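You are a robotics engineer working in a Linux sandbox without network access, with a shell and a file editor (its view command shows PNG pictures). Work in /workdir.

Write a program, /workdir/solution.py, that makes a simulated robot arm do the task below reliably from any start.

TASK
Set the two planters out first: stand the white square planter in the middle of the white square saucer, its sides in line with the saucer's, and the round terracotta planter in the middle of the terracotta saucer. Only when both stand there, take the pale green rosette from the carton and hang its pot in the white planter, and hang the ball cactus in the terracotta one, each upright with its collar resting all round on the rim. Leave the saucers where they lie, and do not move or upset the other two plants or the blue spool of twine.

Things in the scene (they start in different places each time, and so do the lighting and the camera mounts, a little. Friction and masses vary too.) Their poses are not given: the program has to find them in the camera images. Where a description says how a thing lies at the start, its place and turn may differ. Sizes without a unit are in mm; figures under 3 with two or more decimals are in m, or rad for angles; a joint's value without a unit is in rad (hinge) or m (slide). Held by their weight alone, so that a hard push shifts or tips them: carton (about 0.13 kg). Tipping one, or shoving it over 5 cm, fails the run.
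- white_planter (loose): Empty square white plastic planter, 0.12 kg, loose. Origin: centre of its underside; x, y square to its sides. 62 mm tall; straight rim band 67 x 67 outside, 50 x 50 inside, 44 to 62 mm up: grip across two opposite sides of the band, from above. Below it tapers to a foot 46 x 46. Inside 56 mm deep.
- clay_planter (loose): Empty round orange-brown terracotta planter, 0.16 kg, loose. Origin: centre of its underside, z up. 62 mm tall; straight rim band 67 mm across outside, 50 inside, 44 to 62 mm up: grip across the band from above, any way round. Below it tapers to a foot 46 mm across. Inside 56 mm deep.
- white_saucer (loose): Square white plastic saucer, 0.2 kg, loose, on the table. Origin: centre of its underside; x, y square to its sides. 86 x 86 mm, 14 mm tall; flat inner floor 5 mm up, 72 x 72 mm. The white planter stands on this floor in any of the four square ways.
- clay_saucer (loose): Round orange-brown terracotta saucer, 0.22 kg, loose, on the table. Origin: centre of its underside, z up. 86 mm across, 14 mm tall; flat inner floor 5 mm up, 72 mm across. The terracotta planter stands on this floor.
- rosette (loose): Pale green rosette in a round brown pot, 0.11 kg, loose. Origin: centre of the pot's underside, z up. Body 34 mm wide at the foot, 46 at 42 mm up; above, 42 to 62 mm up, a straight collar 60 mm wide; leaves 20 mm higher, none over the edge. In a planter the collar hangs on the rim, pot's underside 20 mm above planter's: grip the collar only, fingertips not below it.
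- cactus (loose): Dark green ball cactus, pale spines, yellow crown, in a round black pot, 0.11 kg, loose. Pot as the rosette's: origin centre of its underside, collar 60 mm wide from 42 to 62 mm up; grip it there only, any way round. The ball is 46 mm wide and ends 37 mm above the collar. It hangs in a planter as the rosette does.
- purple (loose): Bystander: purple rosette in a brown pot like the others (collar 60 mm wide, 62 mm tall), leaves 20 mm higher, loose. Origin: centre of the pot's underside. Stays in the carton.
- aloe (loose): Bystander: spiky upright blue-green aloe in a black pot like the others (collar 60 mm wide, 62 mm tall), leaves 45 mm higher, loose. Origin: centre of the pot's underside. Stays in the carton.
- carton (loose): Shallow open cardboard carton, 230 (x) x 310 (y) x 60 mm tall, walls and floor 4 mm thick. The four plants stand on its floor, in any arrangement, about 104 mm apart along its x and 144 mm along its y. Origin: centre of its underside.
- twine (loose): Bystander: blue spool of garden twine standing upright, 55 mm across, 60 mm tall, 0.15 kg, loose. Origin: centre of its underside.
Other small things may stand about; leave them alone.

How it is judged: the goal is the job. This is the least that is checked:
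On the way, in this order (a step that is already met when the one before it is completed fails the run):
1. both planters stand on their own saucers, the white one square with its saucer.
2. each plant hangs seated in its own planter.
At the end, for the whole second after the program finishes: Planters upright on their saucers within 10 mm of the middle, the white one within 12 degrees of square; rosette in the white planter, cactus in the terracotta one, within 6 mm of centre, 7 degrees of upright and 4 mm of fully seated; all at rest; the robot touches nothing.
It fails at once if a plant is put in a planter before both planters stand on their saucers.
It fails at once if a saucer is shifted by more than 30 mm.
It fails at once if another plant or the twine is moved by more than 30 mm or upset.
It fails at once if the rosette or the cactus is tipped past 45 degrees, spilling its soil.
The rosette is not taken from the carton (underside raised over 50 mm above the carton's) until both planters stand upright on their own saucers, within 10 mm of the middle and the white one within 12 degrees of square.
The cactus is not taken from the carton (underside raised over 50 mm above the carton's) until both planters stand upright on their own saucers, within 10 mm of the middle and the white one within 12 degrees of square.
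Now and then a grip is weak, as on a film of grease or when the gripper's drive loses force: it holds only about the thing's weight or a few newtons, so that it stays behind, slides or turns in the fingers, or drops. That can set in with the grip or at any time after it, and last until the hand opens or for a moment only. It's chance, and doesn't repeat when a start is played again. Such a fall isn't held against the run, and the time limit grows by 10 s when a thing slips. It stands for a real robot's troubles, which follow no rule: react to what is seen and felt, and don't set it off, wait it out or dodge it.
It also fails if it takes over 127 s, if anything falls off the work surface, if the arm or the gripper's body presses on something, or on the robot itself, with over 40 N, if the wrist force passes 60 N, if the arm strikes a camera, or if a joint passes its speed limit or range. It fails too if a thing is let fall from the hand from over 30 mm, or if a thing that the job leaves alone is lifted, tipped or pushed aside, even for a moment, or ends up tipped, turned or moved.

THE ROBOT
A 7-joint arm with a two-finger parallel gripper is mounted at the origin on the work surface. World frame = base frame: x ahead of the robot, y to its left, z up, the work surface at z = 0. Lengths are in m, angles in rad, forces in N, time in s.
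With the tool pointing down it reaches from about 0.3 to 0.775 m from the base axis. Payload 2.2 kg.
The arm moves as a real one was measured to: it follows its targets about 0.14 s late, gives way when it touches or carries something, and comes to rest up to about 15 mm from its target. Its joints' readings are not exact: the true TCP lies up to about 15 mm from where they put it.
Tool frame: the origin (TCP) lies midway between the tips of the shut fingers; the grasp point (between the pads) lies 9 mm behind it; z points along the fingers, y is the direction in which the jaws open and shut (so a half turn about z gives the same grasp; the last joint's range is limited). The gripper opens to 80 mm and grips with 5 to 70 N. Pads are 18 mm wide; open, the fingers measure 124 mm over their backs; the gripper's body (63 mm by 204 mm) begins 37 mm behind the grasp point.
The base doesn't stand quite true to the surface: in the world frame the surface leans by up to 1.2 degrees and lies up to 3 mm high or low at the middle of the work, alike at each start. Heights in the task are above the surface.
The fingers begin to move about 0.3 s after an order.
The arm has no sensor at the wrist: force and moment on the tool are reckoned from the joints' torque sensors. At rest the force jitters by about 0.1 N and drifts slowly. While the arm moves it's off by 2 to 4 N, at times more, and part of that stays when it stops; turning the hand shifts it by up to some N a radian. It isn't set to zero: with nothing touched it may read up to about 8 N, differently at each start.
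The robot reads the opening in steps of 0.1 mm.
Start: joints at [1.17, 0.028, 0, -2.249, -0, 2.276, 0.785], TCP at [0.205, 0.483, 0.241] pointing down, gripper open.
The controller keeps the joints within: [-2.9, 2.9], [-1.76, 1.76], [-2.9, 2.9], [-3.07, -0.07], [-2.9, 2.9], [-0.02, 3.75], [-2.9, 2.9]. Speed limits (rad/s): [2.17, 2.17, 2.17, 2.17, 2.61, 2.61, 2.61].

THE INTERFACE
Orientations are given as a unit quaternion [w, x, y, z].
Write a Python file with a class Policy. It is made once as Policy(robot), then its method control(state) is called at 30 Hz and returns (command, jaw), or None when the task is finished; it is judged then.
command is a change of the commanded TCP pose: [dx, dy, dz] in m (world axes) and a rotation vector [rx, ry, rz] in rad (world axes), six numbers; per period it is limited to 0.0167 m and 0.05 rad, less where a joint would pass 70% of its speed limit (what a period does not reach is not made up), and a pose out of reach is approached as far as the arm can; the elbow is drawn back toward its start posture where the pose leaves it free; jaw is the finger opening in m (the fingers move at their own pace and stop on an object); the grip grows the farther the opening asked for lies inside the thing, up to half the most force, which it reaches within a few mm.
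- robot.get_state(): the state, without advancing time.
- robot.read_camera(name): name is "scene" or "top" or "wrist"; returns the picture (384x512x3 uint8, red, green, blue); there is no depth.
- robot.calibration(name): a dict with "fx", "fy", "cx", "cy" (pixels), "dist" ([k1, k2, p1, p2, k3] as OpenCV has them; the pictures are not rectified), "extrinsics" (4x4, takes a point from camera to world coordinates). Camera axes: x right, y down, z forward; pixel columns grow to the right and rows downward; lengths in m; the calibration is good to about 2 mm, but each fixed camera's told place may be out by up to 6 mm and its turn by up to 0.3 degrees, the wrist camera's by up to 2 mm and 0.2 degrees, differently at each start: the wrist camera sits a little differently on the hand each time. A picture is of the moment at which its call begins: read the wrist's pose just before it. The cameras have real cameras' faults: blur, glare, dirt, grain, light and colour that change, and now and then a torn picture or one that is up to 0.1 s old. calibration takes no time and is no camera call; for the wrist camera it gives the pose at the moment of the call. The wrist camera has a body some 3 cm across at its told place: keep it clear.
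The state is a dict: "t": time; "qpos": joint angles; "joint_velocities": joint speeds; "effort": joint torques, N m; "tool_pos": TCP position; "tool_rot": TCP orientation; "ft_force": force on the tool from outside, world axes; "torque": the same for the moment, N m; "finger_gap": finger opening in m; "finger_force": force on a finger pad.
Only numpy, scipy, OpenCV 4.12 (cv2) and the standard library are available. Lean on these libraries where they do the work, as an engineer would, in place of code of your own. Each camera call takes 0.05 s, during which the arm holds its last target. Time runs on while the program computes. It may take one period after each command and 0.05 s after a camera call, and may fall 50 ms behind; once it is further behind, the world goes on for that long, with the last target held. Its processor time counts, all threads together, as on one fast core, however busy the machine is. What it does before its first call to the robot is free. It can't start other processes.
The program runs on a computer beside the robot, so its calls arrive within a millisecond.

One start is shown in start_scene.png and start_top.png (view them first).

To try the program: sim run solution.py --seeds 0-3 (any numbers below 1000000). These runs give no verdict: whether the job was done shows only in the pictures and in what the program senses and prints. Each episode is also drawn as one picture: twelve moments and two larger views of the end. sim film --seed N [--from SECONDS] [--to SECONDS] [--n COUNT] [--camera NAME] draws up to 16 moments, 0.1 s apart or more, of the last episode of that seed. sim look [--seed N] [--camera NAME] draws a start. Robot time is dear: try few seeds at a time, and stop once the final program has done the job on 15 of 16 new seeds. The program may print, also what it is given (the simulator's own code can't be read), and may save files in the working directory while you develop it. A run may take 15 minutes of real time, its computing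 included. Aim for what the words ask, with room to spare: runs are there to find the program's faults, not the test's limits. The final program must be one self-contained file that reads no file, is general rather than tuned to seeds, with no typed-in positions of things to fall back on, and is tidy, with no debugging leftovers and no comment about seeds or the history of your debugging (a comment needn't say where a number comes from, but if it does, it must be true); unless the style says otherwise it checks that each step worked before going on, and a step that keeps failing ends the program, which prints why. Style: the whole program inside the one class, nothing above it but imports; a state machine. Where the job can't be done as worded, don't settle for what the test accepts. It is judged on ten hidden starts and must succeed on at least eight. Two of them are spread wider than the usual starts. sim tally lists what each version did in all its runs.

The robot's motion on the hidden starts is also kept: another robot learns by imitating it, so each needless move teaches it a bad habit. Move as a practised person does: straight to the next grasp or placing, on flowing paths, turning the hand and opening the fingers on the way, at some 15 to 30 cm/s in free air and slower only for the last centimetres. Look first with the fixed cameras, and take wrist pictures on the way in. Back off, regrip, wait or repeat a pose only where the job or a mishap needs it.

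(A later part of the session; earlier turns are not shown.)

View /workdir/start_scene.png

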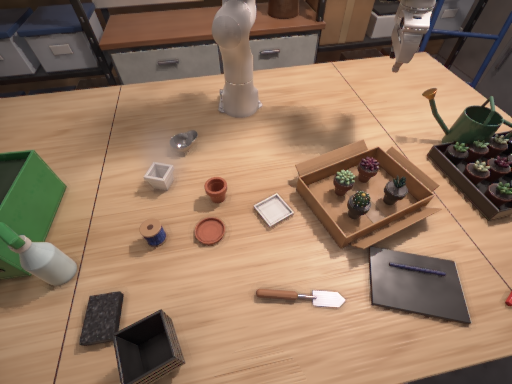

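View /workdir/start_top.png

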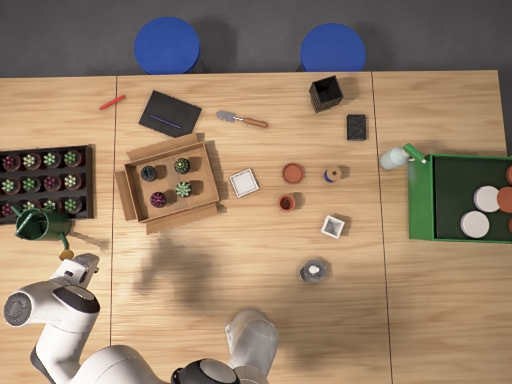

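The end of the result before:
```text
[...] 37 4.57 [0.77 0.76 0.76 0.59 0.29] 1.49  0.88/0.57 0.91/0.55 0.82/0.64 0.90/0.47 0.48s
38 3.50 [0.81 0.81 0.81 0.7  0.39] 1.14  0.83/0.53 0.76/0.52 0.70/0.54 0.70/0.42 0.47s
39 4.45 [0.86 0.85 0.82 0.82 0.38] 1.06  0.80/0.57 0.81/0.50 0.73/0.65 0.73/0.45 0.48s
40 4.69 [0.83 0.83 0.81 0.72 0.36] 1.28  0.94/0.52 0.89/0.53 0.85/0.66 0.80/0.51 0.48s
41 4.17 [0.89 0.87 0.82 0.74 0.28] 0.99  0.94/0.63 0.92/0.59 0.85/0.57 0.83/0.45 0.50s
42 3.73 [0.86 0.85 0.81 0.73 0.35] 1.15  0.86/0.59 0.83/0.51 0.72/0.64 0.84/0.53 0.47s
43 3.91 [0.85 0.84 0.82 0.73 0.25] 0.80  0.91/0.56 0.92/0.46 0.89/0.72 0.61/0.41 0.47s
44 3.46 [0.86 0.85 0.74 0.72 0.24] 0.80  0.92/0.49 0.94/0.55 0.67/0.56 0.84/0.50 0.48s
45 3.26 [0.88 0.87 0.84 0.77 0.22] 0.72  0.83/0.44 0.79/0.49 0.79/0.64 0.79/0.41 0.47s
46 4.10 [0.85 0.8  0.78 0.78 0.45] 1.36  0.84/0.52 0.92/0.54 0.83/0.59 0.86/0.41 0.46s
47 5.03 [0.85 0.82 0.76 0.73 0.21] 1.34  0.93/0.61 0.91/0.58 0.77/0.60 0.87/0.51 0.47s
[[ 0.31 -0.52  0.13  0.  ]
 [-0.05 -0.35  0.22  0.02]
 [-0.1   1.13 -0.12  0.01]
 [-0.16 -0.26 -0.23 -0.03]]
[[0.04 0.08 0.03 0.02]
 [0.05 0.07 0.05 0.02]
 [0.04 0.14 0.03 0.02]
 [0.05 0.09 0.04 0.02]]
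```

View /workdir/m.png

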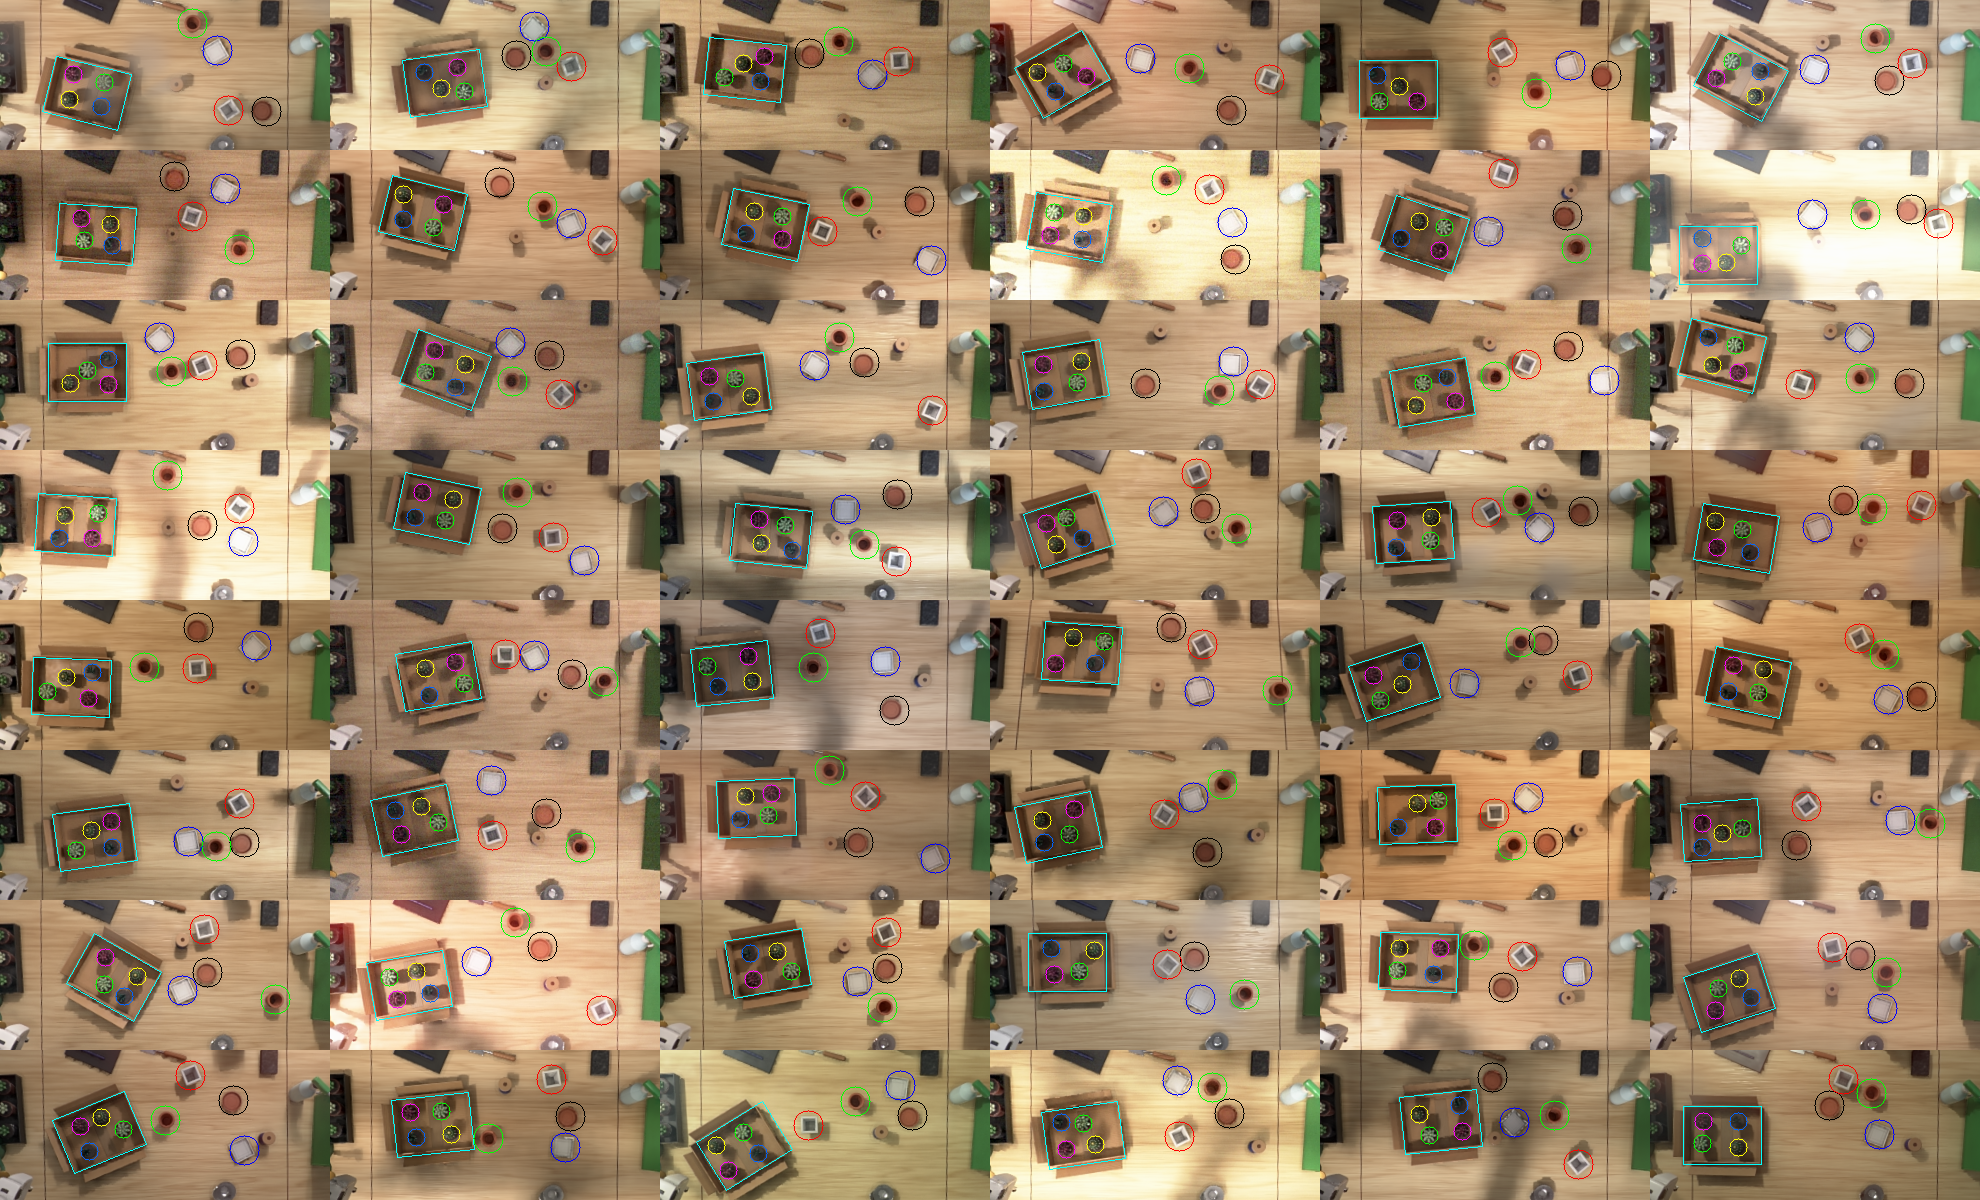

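```bash
cd /workdir; (sed '/^if __name__/,$d' det.py; cat <<'E'
from scipy.spatial.transform import Rotation as R
class Policy:
    def __init__(s,r):
        s.r=r;s.d=D();s.g=s.run();s.log=[];s.pics=[]
    def control(s,st):
        s.st=st
        try: c=next(s.g)
        except StopIteration:
            pickle.dump(dict(log=s.log,pics=s.pics,obj=s.obj,fixed=s.fixed),open('data/p1_%d.pkl'%time.time_ns(),'wb'));return None
        s.log.append((st,s.cmd.copy(),c[1]));return c
    def pic(s,tag):
        st=s.r.get_state();cal=s.r.calibration('wrist');s.pics.append((tag,st,cal,s.r.read_camera('wrist')))
    def go(s,p,jaw=.08,v=.25,hold=.5,tag=None):
        a=s.cmd.copy();p=np.array(p,float);n=int(30*max(np.linalg.norm(p[:3]-a[:3])/v*1.3,abs(p[3]-a[3])/.7,.5))
        for i in range(1,n+1+int(hold*30)):
            u=min(i/n,1);q=a+(p-a)*u*u*(3-2*u);d=q-s.cmd;s.cmd=q
            if tag and i%8==0 and i<n and u>.5:s.pic(tag+'_mv')
            yield np.r_[d[:3],0,0,d[3]],jaw
        if tag:s.pic(tag)
    def run(s):
        d=s.d;s.fixed=[(s.r.read_camera(c),s.r.calibration(c)) for c in('top','scene')]
        views=[(d.colours(a),b) for a,b in s.fixed]
        ca,_=d.carton(views);pl,_=d.plants(views,ca);s.obj={'rosette':[*pl[0],0],'cactus':[*pl[1],0]}
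        c,si=np.cos(ca[2]),np.sin(ca[2]);x=d.gx-ca[0];y=d.gy-ca[1];free=d.reach&~((abs(c*x+si*y)<.14)&(abs(c*y-si*x)<.18))
        for n in d.LOOK:
            p=s.obj[n]=d.find(views,n,free)[0];free=free&(np.hypot(d.gx-p[0],d.gy-p[1])>.06)
        print(s.obj)
        s.cmd=np.r_[s.st['tool_pos'],1.17]
        for n in sorted(s.obj,key=lambda n:-s.obj[n][1]):
            p=s.obj[n];yaw=(p[2]+np.pi/4)%(np.pi/2)-np.pi/4
            yield from s.go([p[0],p[1],.16,yaw],tag=n)
            yield from s.go([p[0],p[1],.10 if n in d.LOOK else .105,yaw],tag=n,v=.1)
            if n=='cactus':
                yield from s.go(s.cmd+[.004,0,0,0]);yield from s.go(s.cmd+[0,.004,0,0]);yield from s.go(s.cmd+[0,0,.004,0])
            yield from s.go([p[0],p[1],.16,yaw],hold=0)
        yield from s.go(s.cmd,jaw=0.,hold=1.,tag='shut')
        yield from s.go(s.cmd,jaw=0.06,hold=.7,tag='60')
E
) > probe1.py; sim run probe1.py --seeds 0; ls data pics
```

```text
seed 0: ran (30.21 s, 0.24 s of it while the program computed)
  peaks (forces smoothed over 0.04 s; joint_speed as a share of its limit): {'wrist_N': 1.68, 'joint_speed': 0.5}
  printed:
    {'rosette': [np.float32(0.46800005), np.float32(0.24000204), 0], 'cactus': [np.float32(0.40000004), np.float32(0.38000226), 0], 'white_saucer': array([ 0.59600008, -0.21199888,  0.58904862]), 'clay_saucer': array([ 0.35200003, -0.40799928,  0.        ]), 'white_planter': array([ 0.35600004, -0.25599897,  0.58904862]), 'clay_planter': array([ 0.70400012, -0.11199868,  0.        ])}
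seed 0 drawn, picture: /workdir/pics/film_2_0.png
1 run
data:
cals.pkl
p0_1799218703590885345.pkl
p1_1799219347428634744.pkl
res.pkl

pics:
film_2_0.png
```

```bash
cd /workdir; python3 -c "import matplotlib" ; cat > v1.py <<'E'
import pickle,glob,numpy as np,cv2
from scipy.spatial.transform import Rotation as R
np.set_printoptions(precision=1,suppress=True,linewidth=200)
d=pickle.load(open(sorted(glob.glob('data/p1*'))[-1],'rb'))
for st,cmd,j in d['log'][::6]:
    q=st['tool_rot'];M=R.from_quat([*q[1:],q[0]]).as_matrix()
    print('%.2f'%st['t'],cmd[:3]*1e3,(st['tool_pos']-cmd[:3])*1e3,np.degrees([M[0,2],M[1,2],np.arctan2(M[1,0],M[0,0])-cmd[3]]),st['ft_force'],'%.1f'%(st['finger_gap']*1e3))
P=[p for p in d['pics'] if not p[0].endswith('mv')]
im=[p[3] for p in P]+[P[0][3]*0]*2
cv2.imwrite('m.png',np.vstack([np.hstack(im[i:i+4]) for i in range(0,16,4)])[...,::-1])
E
python3 v1.py
```

View /workdir/m.png

```text
0.00 [204.9 483.  240.8] [-0.2  0.1  0.1] [-0.  -0.   0.1] [ 2.8  3.2 -5.3] 80.5
0.54 [215.1 477.6 236.6] [-9.7  5.   4.1] [-0.  -0.1  3.4] [ 1.4  2.7 -5.3] 80.5
0.74 [237.4 465.8 227.3] [-21.1   9.3  10.2] [-0.2 -0.4  7.4] [ 1.3  4.6 -6.3] 80.1
0.94 [267.9 449.8 214.7] [-26.6  11.7  13.9] [-0.2 -0.5  9.9] [ 2.3  2.6 -5.1] 79.9
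1.14 [302.4 431.6 200.4] [-28.7  12.2  14.9] [-0.  -0.6 11.3] [ 2.8  3.3 -6.2] 79.9
1.34 [336.8 413.4 186.2] [-28.2  10.5  14.3] [ 0.2 -0.8 11.5] [ 3.4  1.9 -5.4] 79.9
1.59 [367.3 397.3 173.6] [-24.9   3.8   9.7] [ 0.1 -0.9  9.8] [ 3.9  3.7 -5.8] 79.9
1.84 [389.6 385.5 164.3] [-19.3  -1.1   7.1] [ 0.1 -0.8  7.1] [ 3.1  1.8 -6.3] 79.9
2.09 [399.8 380.1 160.1] [-9.7 -5.4  2.9] [-0.  -0.9  3.6] [ 4.   1.7 -7.3] 79.9
2.29 [400. 380. 160.] [-3.7 -7.8 -0.2] [-0.  -1.   1.7] [ 2.4  2.3 -5.8] 79.9
2.49 [400. 380. 160.] [-2.9 -7.5 -0.1] [-0.  -0.9  1.3] [ 3.8  0.8 -7.5] 79.9
2.74 [400.  380.  158.6] [-3.3 -6.8  1.2] [-0.1 -0.8  1.2] [ 4.7  0.6 -7.1] 79.9
2.94 [400.  380.  142.1] [-3.  -6.5 16.1] [-0.1 -0.7  1.2] [ 6.4  1.2 -4.8] 79.9
3.14 [400.  380.  119.3] [-1.6 -5.5 25. ] [ 0.1 -0.7  1.2] [ 4.1 -1.9 -5.2] 79.9
3.39 [400.  380.  105.4] [-1.2 -5.9 10.1] [ 0.1 -1.1  1.3] [ 4.   1.  -5.6] 79.9
3.59 [400. 380. 105.] [-1.6 -6.3 -1.2] [ 0.  -1.2  1.3] [ 4.6  2.1 -6.6] 79.9
3.79 [400. 380. 105.] [-1.6 -6.1 -2. ] [-0.1 -1.1  1.2] [ 4.7  0.4 -7. ] 79.9
4.04 [400.2 380.  105. ] [-1.9 -5.9 -2.1] [-0.2 -1.   1.2] [ 4.2  1.2 -6.4] 79.9
4.24 [402.2 380.  105. ] [-3.8 -5.8 -2.1] [-0.2 -0.9  1.1] [ 4.8  0.9 -6. ] 79.9
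4.44 [403.9 380.  105. ] [-4.1 -5.8 -1.3] [-0.2 -0.7  1. ] [ 4.5  0.7 -7.7] 79.9
4.64 [404. 380. 105.] [-2.8 -5.9 -0.7] [-0.2 -0.6  0.8] [ 3.6  0.2 -6.2] 79.9
4.84 [404. 380. 105.] [-2.9 -5.7 -0.7] [-0.3 -0.5  0.8] [ 3.7  0.6 -6.1] 79.9
5.04 [404.  380.2 105. ] [-3.1 -5.6 -0.8] [-0.3 -0.5  0.8] [ 3.7  0.5 -6.6] 79.9
5.24 [404.  382.2 105. ] [-3.2 -7.2 -0.6] [-0.4 -0.4  0.8] [ 3.6  0.1 -6.2] 79.9
5.44 [404. 384. 105.] [-3.6 -6.9  0.1] [-0.3 -0.2  0.8] [ 4.6 -1.  -5.9] 79.9
5.64 [404. 384. 105.] [-4.  -5.3  0.7] [-0.3 -0.1  0.8] [ 4.3  0.2 -6.9] 79.9
5.84 [404. 384. 105.] [-4.  -5.2  0.8] [-0.4 -0.   0.7] [ 5.1  0.  -6.9] 79.9
6.04 [404.  384.  105.2] [-4.  -5.2  0.5] [-0.4 -0.   0.7] [ 5.1 -0.1 -6.9] 79.9
6.24 [404.  384.  107.2] [-3.9 -5.  -1.4] [-0.4  0.   0.6] [ 5.3 -0.1 -7.7] 79.9
6.44 [404.  384.  108.9] [-3.4 -4.2 -2.5] [-0.4  0.2  0.6] [ 5.5  0.5 -6.7] 79.9
6.64 [404. 384. 109.] [-2.9 -3.7 -2. ] [-0.4  0.2  0.6] [ 4.7  0.8 -6.1] 79.9
6.84 [404. 384. 109.] [-2.9 -3.5 -1.9] [-0.4  0.3  0.5] [ 4.3  1.3 -6.8] 79.9
7.04 [403.8 383.8 111.5] [-2.8 -3.3 -4.4] [-0.4  0.3  0.5] [ 4.2  1.4 -6.6] 79.9
7.24 [401.8 381.8 137. ] [  0.4   0.  -28.2] [-0.3  0.4  0.5] [ 6.2  1.7 -8.9] 79.9
7.44 [400.1 380.1 159.4] [  3.5   3.5 -32.9] [-0.5  0.4  0.5] [ 5.7 -0.1 -8.5] 79.9
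7.64 [407.6 364.3 160. ] [-3.7 18.9 -8.3] [-0.4  0.7  0.4] [ 5.4  2.2 -6.4] 79.9
7.84 [429.8 318.7 160. ] [-16.4  48.1  -4.1] [-0.4  0.6 -0.5] [ 4.1  3.3 -4.9] 79.9
8.09 [454.  268.8 160. ] [-8.1 34.8 -8.8] [-0.9 -0.3 -0.8] [ 5.5  1.3 -5.7] 79.9
8.29 [467.7 240.7 160. ] [-2.9 21.6 -7.7] [-1.  -0.5 -0.9] [ 4.3 -0.2 -4.9] 79.9
8.49 [468. 240. 160.] [ 5.7  0.6 -6.7] [-0.9 -0.5 -1. ] [ 6.2  0.5 -6. ] 79.9
8.69 [468. 240. 160.] [ 5.4  0.2 -6.9] [-1.  -0.5 -0.9] [ 4.7  1.3 -6.3] 79.9
8.94 [468.  240.  158.6] [ 4.5  1.8 -5.5] [-1.  -0.4 -0.7] [ 4.7  1.  -6. ] 79.9
9.14 [468.  240.  142.1] [3.6 2.  9.6] [-0.8 -0.3 -0.6] [ 5.1  0.6 -5.7] 79.9
9.34 [468.  240.  119.3] [-0.2  0.4 22.7] [-0.5 -0.2 -0.6] [ 7.3  1.6 -5. ] 79.9
9.59 [468.  240.  105.4] [-2.2 -1.3 11.7] [-0.5 -0.4 -0.6] [ 4.4  1.  -4.8] 79.9
9.79 [468. 240. 105.] [-2.7 -1.7 -0.6] [-0.6 -0.6 -0.5] [ 4.5  0.1 -5.9] 79.9
9.99 [468. 240. 105.] [-2.8 -1.6 -1.9] [-0.6 -0.5 -0.5] [ 5.1 -0.5 -3.5] 79.9
10.24 [468.  240.  107.7] [-2.8 -1.5 -4.6] [-0.6 -0.4 -0.6] [ 5.5  0.1 -3.7] 79.9
10.44 [468.  240.  135.2] [ -1.5  -0.8 -30.6] [-0.5 -0.3 -0.6] [ 4.6  1.3 -6.8] 79.9
10.64 [468.  240.  159.3] [  2.2   1.9 -35. ] [-0.3  0.  -0.6] [ 6.2 -0.9 -7.2] 79.9
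10.84 [471.9 234.2 160. ] [-0.5  8.7 -8.7] [-0.   0.5 -0.7] [ 4.6  2.1 -4.4] 79.9
11.04 [485.5 213.9 160. ] [-10.5  21.9  -3.2] [ 0.1  0.7 -0.9] [ 4.3  1.4 -5.8] 79.9
11.24 [506.9 182.  160. ] [-21.   30.9  -3. ] [ 0.1  0.6 -0.8] [ 2.9  1.1 -7. ] 79.9
11.44 [534.  141.6 160. ] [-28.6  34.3  -0.3] [ 0.4  0.5 -0.7] [ 3.5  1.4 -6.1] 79.9
11.64 [564.7  95.8 160. ] [-32.9  36.6   2. ] [ 0.7  0.1 -0.5] [ 3.6  2.  -5.3] 79.9
11.84 [596.7  48.  160. ] [-35.1  37.1   2.3] [ 0.8 -0.5 -0.3] [ 4.5 -0.1 -6.3] 79.9
12.09 [628.1   1.3 160. ] [-28.4  24.8   2.1] [ 0.7 -0.9 -0.3] [ 5.3  0.4 -5.3] 79.9
12.29 [656.6 -41.3 160. ] [-32.7  32.1   1. ] [ 0.5 -1.  -0.3] [ 4.8  2.8 -6.3] 79.9
12.54 [680.1 -76.4 160. ] [-27.8  24.4   0.8] [ 0.4 -1.1 -0.3] [ 4.3  1.2 -5.6] 79.9
12.79 [ 696.6 -101.   160. ] [-20.6  13.    0.3] [ 0.2 -1.4 -0.4] [ 5.7  1.3 -7.6] 79.9
13.04 [ 703.8 -111.8  160. ] [-11.8   2.9  -1.1] [ 0.1 -1.5 -0.4] [ 5.6  0.5 -6.1] 79.9
13.24 [ 704. -112.  160.] [-5.6 -1.9 -2.5] [ 0.1 -1.3 -0.5] [ 3.6 -0.1 -6.7] 79.9
13.44 [ 704. -112.  160.] [-4.  -0.1 -2.7] [ 0.2 -1.  -0.4] [ 1.5  1.7 -6. ] 79.9
13.69 [ 704.  -112.   158.7] [-3.5  1.1 -1.2] [ 0.2 -0.7 -0.4] [ 3.6  0.1 -6. ] 79.9
13.89 [ 704.  -112.   143.3] [-3.9  1.3 12.4] [ 0.1 -0.4 -0.4] [ 4.   2.7 -4.2] 79.9
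14.09 [ 704.  -112.   120.4] [-5.8  2.1 21.6] [-0.5 -0.1 -0.4] [ 3.9  0.7 -4.7] 79.9
14.34 [ 704.  -112.   102.8] [-6.1  2.1 10.9] [-0.8  0.  -0.5] [ 5.   0.1 -6.2] 79.9
14.54 [ 704. -112.  100.] [-6.4  2.4 -0.9] [-0.8  0.1 -0.5] [ 3.2  0.5 -6.6] 79.9
14.74 [ 704. -112.  100.] [-6.2  2.7 -3.3] [-0.8  0.3 -0.5] [ 4.8  0.5 -6.9] 79.9
14.94 [ 704. -112.  100.] [-5.2  2.8 -2.3] [-0.6  0.4 -0.5] [ 5.5  0.2 -6.6] 79.9
15.19 [ 704.  -112.   121.1] [ -4.3   2.6 -22.4] [-0.5  0.4 -0.4] [ 4.7  0.6 -5.5] 79.9
15.39 [ 704.  -112.   153.8] [  1.6   1.5 -40.2] [ 0.2  0.3 -0.3] [ 4.8  1.4 -8.1] 79.9
15.59 [ 699.7 -116.   160. ] [  8.3   5.2 -14.3] [ 0.5  0.3 -1.5] [ 6.2  0.9 -6.2] 79.9
15.79 [ 672.1 -141.5  160. ] [32.  24.  -2.5] [ 0.5  0.1 -7.7] [ 5.5  3.8 -6.4] 79.9
15.99 [ 634.  -176.8  160. ] [45.8 28.6 -9.2] [ -0.4   0.2 -10.8] [ 4.2  2.  -5.7] 79.9
16.24 [ 603.4 -205.1  160. ] [34.7 11.8 -9.8] [-0.5  0.6 -8.9] [ 5.1  2.2 -5.6] 79.9
16.49 [ 596. -212.  160.] [10.9 -3.9 -6.8] [-0.5  0.8 -2.9] [ 4.3  2.6 -7.7] 79.9
16.69 [ 596. -212.  160.] [ 5.1 -2.7 -5.8] [-0.5  0.8 -1.4] [ 2.6  2.8 -6.8] 79.9
16.89 [ 596. -212.  160.] [ 5.4  0.  -6.4] [-0.5  0.9 -1.1] [ 5.   1.7 -6.3] 79.9
17.14 [ 596.  -212.   152.7] [5.4 0.  0.7] [-0.5  0.9 -1.1] [ 4.8  1.8 -5.8] 79.9
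17.34 [ 596. -212.  132.] [ 3.2  0.8 16.7] [-0.3  0.8 -1.1] [ 4.2  1.1 -5.9] 79.9
17.59 [ 596.  -212.   110.1] [-0.6  2.2 16.2] [-0.3  0.8 -1.1] [ 2.   3.5 -7.4] 79.9
17.79 [ 596. -212.  100.] [-1.   2.4  7.3] [-0.4  0.9 -1.1] [ 3.7  3.7 -4.6] 79.9
17.99 [ 596. -212.  100.] [-1.5  2.6 -2.3] [-0.4  0.9 -1. ] [ 4.8  2.5 -4.1] 79.9
18.19 [ 596. -212.  100.] [-1.3  2.5 -2.5] [-0.4  0.9 -1. ] [ 5.1  2.6 -4.3] 79.9
18.44 [ 596.  -212.   106.2] [-1.3  2.5 -8.8] [-0.4  0.9 -1. ] [ 5.2  2.  -4.3] 79.9
18.64 [ 596.  -212.   138.9] [  1.    1.7 -37.2] [ 0.   0.8 -1. ] [ 3.2  3.4 -7.6] 79.9
18.84 [ 596. -212.  160.] [  4.7   0.3 -31.1] [ 0.4  0.6 -0.9] [ 4.4  1.8 -7. ] 79.9
19.04 [ 579.9 -214.9  160. ] [21.   3.  -4.4] [ 0.8  0.4 -0.9] [ 6.   1.5 -5.4] 79.9
19.24 [ 539.3 -222.4  160. ] [47.   7.7 -5.6] [-0.1  0.5 -0.7] [ 4.2  3.8 -5.4] 79.9
19.44 [ 485.5 -232.3  160. ] [ 62.6   5.4 -11.7] [-0.8  0.5 -0.6] [ 5.8  2.  -7.2] 79.9
19.64 [ 429.7 -242.5  160. ] [ 63.7   0.6 -11.3] [-1.1  0.4 -0.6] [ 4.1  3.4 -5.5] 79.9
19.89 [ 383.4 -251.   160. ] [47.8 -0.  -7.7] [-1.1  0.5 -0.6] [ 5.1  3.1 -5.1] 79.9
20.14 [ 357.9 -255.6  160. ] [25.5 -0.6 -7.3] [-1.   0.8 -0.8] [ 4.4  3.8 -6.8] 79.9
20.34 [ 356. -256.  160.] [ 8.5 -0.7 -6.5] [-0.9  0.9 -0.8] [ 3.8  1.3 -5.7] 79.9
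20.54 [ 356. -256.  160.] [ 5.4  0.4 -5.9] [-0.7  0.9 -0.8] [ 6.7  1.9 -6.7] 79.9
20.74 [ 356.  -256.   159.7] [ 5.4  0.4 -5.6] [-0.7  0.9 -0.8] [ 6.9  2.  -6.9] 79.9
20.99 [ 356.  -256.   146.7] [5.3 0.4 6.9] [-0.6  0.8 -0.8] [ 6.1  1.9 -5.7] 79.9
21.19 [ 356.  -256.   124.2] [ 2.6  1.9 22.6] [-0.2  0.4 -0.7] [ 4.3  3.2 -3.6] 79.9
21.44 [ 356.  -256.   104.8] [-0.2  3.1 17.7] [-0.3  0.1 -0.6] [ 2.8  4.9 -7.3] 79.9
21.64 [ 356. -256.  100.] [-0.9  3.2  5.2] [-0.5  0.1 -0.5] [ 4.1  4.2 -7.6] 79.9
21.84 [ 356. -256.  100.] [-1.8  3.6 -1.3] [-0.7  0.2 -0.4] [ 4.8  4.3 -5. ] 79.9
22.04 [ 356. -256.  100.] [-1.6  3.5 -1.3] [-0.7  0.2 -0.5] [ 4.4  4.  -4.3] 79.9
22.29 [ 356.  -256.   115.6] [ -1.5   3.5 -16.8] [-0.7  0.2 -0.5] [ 4.5  4.2 -4.6] 79.9
22.49 [ 356.  -256.   149.5] [  1.9   1.4 -42. ] [-0.5  0.1 -0.5] [ 3.5  2.8 -8.6] 79.9
22.69 [ 355.9 -258.8  160. ] [  6.    2.2 -22.2] [-0.2  0.3  0.1] [ 4.7  3.1 -6.8] 79.9
22.89 [ 355.  -292.7  160. ] [ 5.4 30.9 -3.5] [ 0.5 -0.   6.6] [ 5.1  5.1 -5.4] 79.9
23.09 [ 353.6 -345.6  160. ] [-0.5 53.6  2.3] [ 0.9 -0.4 10.9] [ 4.   3.3 -5.7] 79.9
23.34 [ 352.4 -392.2  160. ] [-5.9 40.   5.2] [ 0.6 -1.   9.3] [ 4.3  3.1 -6.3] 79.9
23.59 [ 352. -408.  160.] [-5.2 11.9  1.1] [ 0.1 -1.   3.6] [ 6.3 -0.6 -6.4] 79.9
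23.79 [ 352. -408.  160.] [-3.1  1.7 -2.5] [-0.2 -0.9  1.7] [ 5.3  1.5 -6.2] 79.9
23.99 [ 352. -408.  160.] [-2.7  1.5 -2.8] [-0.3 -0.9  1.4] [ 4.7  1.6 -7.5] 79.9
24.24 [ 352.  -408.   155.2] [-2.1  2.1  1.9] [-0.2 -0.8  1.4] [ 6.3  0.7 -7. ] 79.9
24.44 [ 352.  -408.   135.8] [-2.7  2.9 18.1] [-0.4 -0.5  1.3] [ 3.8 -0.3 -4. ] 79.9
24.64 [ 352.  -408.   113.3] [-3.2  3.2 24.3] [-0.8 -0.3  1.3] [ 2.6  0.6 -3.6] 79.9
24.89 [ 352.  -408.   100.3] [-3.5  3.5 10.2] [-1.  -0.1  1.3] [ 3.2  1.2 -6.8] 79.9
25.09 [ 352. -408.  100.] [-4.   4.1 -1.2] [-1.1 -0.   1.3] [ 4.9  1.3 -6.7] 79.9
25.29 [ 352. -408.  100.] [-3.8  3.9 -1.9] [-1.1  0.   1.3] [ 4.8  1.2 -5.9] 79.9
25.54 [ 352.  -408.   102.9] [-3.5  3.8 -4.6] [-1.   0.1  1.2] [ 4.8  1.3 -5.4] 79.9
25.74 [ 352. -408.  133.] [ -1.6   1.6 -32.3] [-0.7 -0.2  1.2] [ 4.5  2.2 -6.3] 79.9
25.94 [ 352.  -408.   159.2] [  2.5  -2.1 -37. ] [-0.4 -0.2  1.1] [ 6.3 -0.  -6.3] 79.9
26.14 [ 352. -408.  160.] [ 4.2 -2.8 -8.5] [ 0.2 -0.3  1. ] [ 5.2 -1.  -7.8] 79.9
26.39 [ 352. -408.  160.] [ 4.  -2.5 -2.8] [ 0.3 -0.3  0.9] [ 3.6  0.2 -7.6] 75.3
26.59 [ 352. -408.  160.] [ 4.  -2.2 -3. ] [ 0.3 -0.2  0.9] [ 3.2 -0.7 -7.1] 55.9
26.79 [ 352. -408.  160.] [ 4.1 -2.1 -3.1] [ 0.4 -0.2  0.9] [ 3.5 -0.9 -7.5] 36.0
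26.99 [ 352. -408.  160.] [ 4.2 -2.  -3.1] [ 0.4 -0.1  0.9] [ 3.3 -0.8 -7.5] 16.0
27.19 [ 352. -408.  160.] [ 4.2 -2.  -3.1] [ 0.4 -0.1  0.9] [ 3.7 -0.6 -7.5] 0.7
27.39 [ 352. -408.  160.] [ 4.3 -1.9 -3.1] [ 0.5 -0.1  0.8] [ 4.4 -0.4 -7.9] 0.5
27.64 [ 352. -408.  160.] [ 4.3 -1.9 -3.1] [ 0.5 -0.1  0.8] [ 4.1 -0.1 -7.5] 0.5
27.84 [ 352. -408.  160.] [ 4.4 -1.8 -3.1] [ 0.5 -0.   0.8] [ 3.9 -0.  -7.4] 0.5
28.09 [ 352. -408.  160.] [ 4.4 -1.8 -3.1] [ 0.5 -0.   0.8] [ 3.8  0.  -7.2] 14.5
28.29 [ 352. -408.  160.] [ 4.5 -1.7 -3.2] [ 0.6 -0.   0.8] [ 3.6  0.2 -7.1] 34.5
28.49 [ 352. -408.  160.] [ 4.5 -1.7 -3.2] [0.6 0.  0.8] [ 4.1  0.  -7.1] 54.4
28.69 [ 352. -408.  160.] [ 4.5 -1.7 -3.2] [0.6 0.  0.8] [ 4.5  0.4 -7.2] 59.8
Traceback (most recent call last):
  File "<string>", line 1, in <module>
    import matplotlib
ModuleNotFoundError: No module named 'matplotlib'
```

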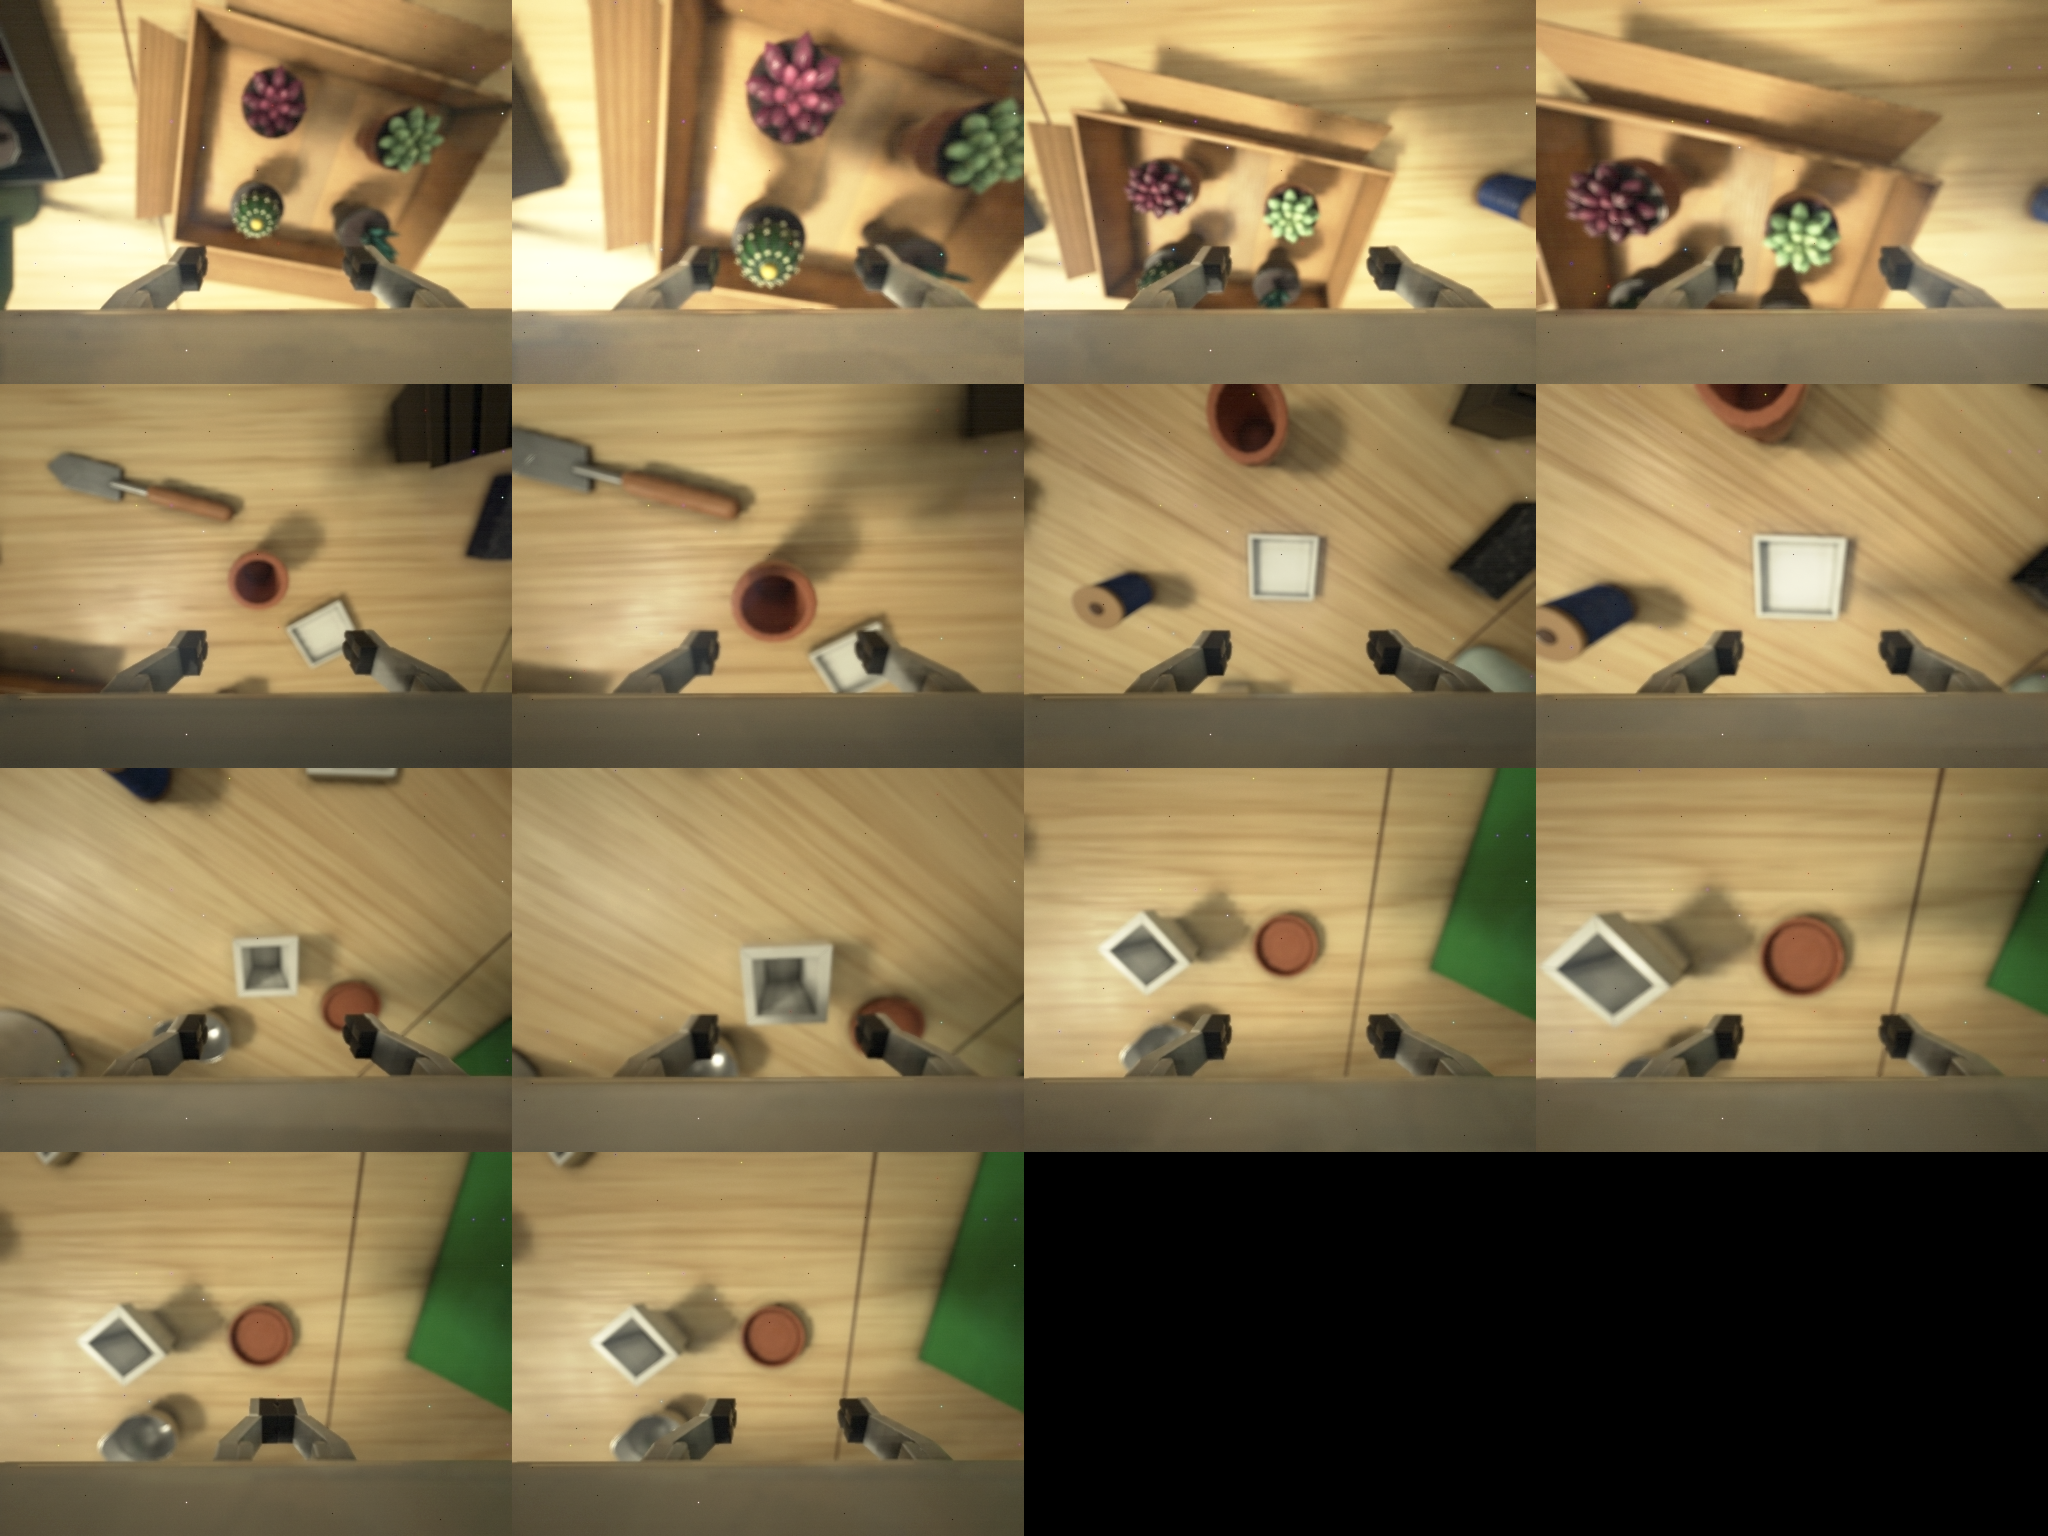

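```bash
cd /workdir; cat > v2.py <<'E'
import pickle,glob,numpy as np,cv2
d=pickle.load(open(sorted(glob.glob('data/p1*'))[-1],'rb'))
P=[p for p in d['pics'] if not p[0].endswith('mv')]
im=[cv2.resize(P[i][3][140:310,170:400],None,fx=3,fy=3,interpolation=cv2.INTER_CUBIC) for i in (1,3,5,7,9,11)]
cv2.imwrite('m.png',np.vstack([np.hstack(im[i:i+3]) for i in range(0,6,3)])[...,::-1])
L=d['log'];t=np.array([l[0]['t'] for l in L]);p=np.array([l[0]['tool_pos'] for l in L]);c=np.array([l[1][:3] for l in L])
print(np.unique(np.diff(t).round(3)))
T=np.arange(0,t[-1],.002);C=c[np.searchsorted(t,T,'right')-1]
from scipy.signal import lfilter
from scipy.ndimage import gaussian_filter1d as g
for dl in (.04,.06,.08,.1,.12,.14):
  row=[]
  for tau in (.02,.04,.06,.08,.1,.12):
    a=np.exp(-.002/tau);F=lfilter([1-a],[1,-a],C-C[0],axis=0)+C[0]
    e=p-np.c_[[np.interp(t-dl,T,F[:,k]) for k in range(3)]].T
    row.append('%.2f/%.2f'%(1e3*e.std(),1e3*(e-g(e,8,axis=0)).std()))
  print(dl,row)
E
python3 v2.py
```

View /workdir/m.png

```text
[0.033 0.083 0.375]
0.04 ['8.97/3.07', '7.94/2.71', '6.94/2.36', '6.03/2.05', '5.27/1.82', '4.71/1.66']
0.06 ['8.04/2.76', '6.98/2.38', '6.03/2.04', '5.23/1.76', '4.63/1.56', '4.31/1.45']
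0.08 ['7.02/2.42', '6.05/2.05', '5.21/1.73', '4.59/1.49', '4.24/1.35', '4.22/1.31']
0.1 ['5.90/2.05', '5.14/1.72', '4.52/1.44', '4.18/1.27', '4.17/1.21', '4.47/1.26']
0.12 ['5.26/1.78', '4.57/1.46', '4.17/1.24', '4.13/1.15', '4.43/1.20', '4.99/1.33']
0.14 ['4.54/1.49', '4.17/1.24', '4.13/1.13', '4.43/1.16', '5.00/1.29', '5.73/1.48']
```

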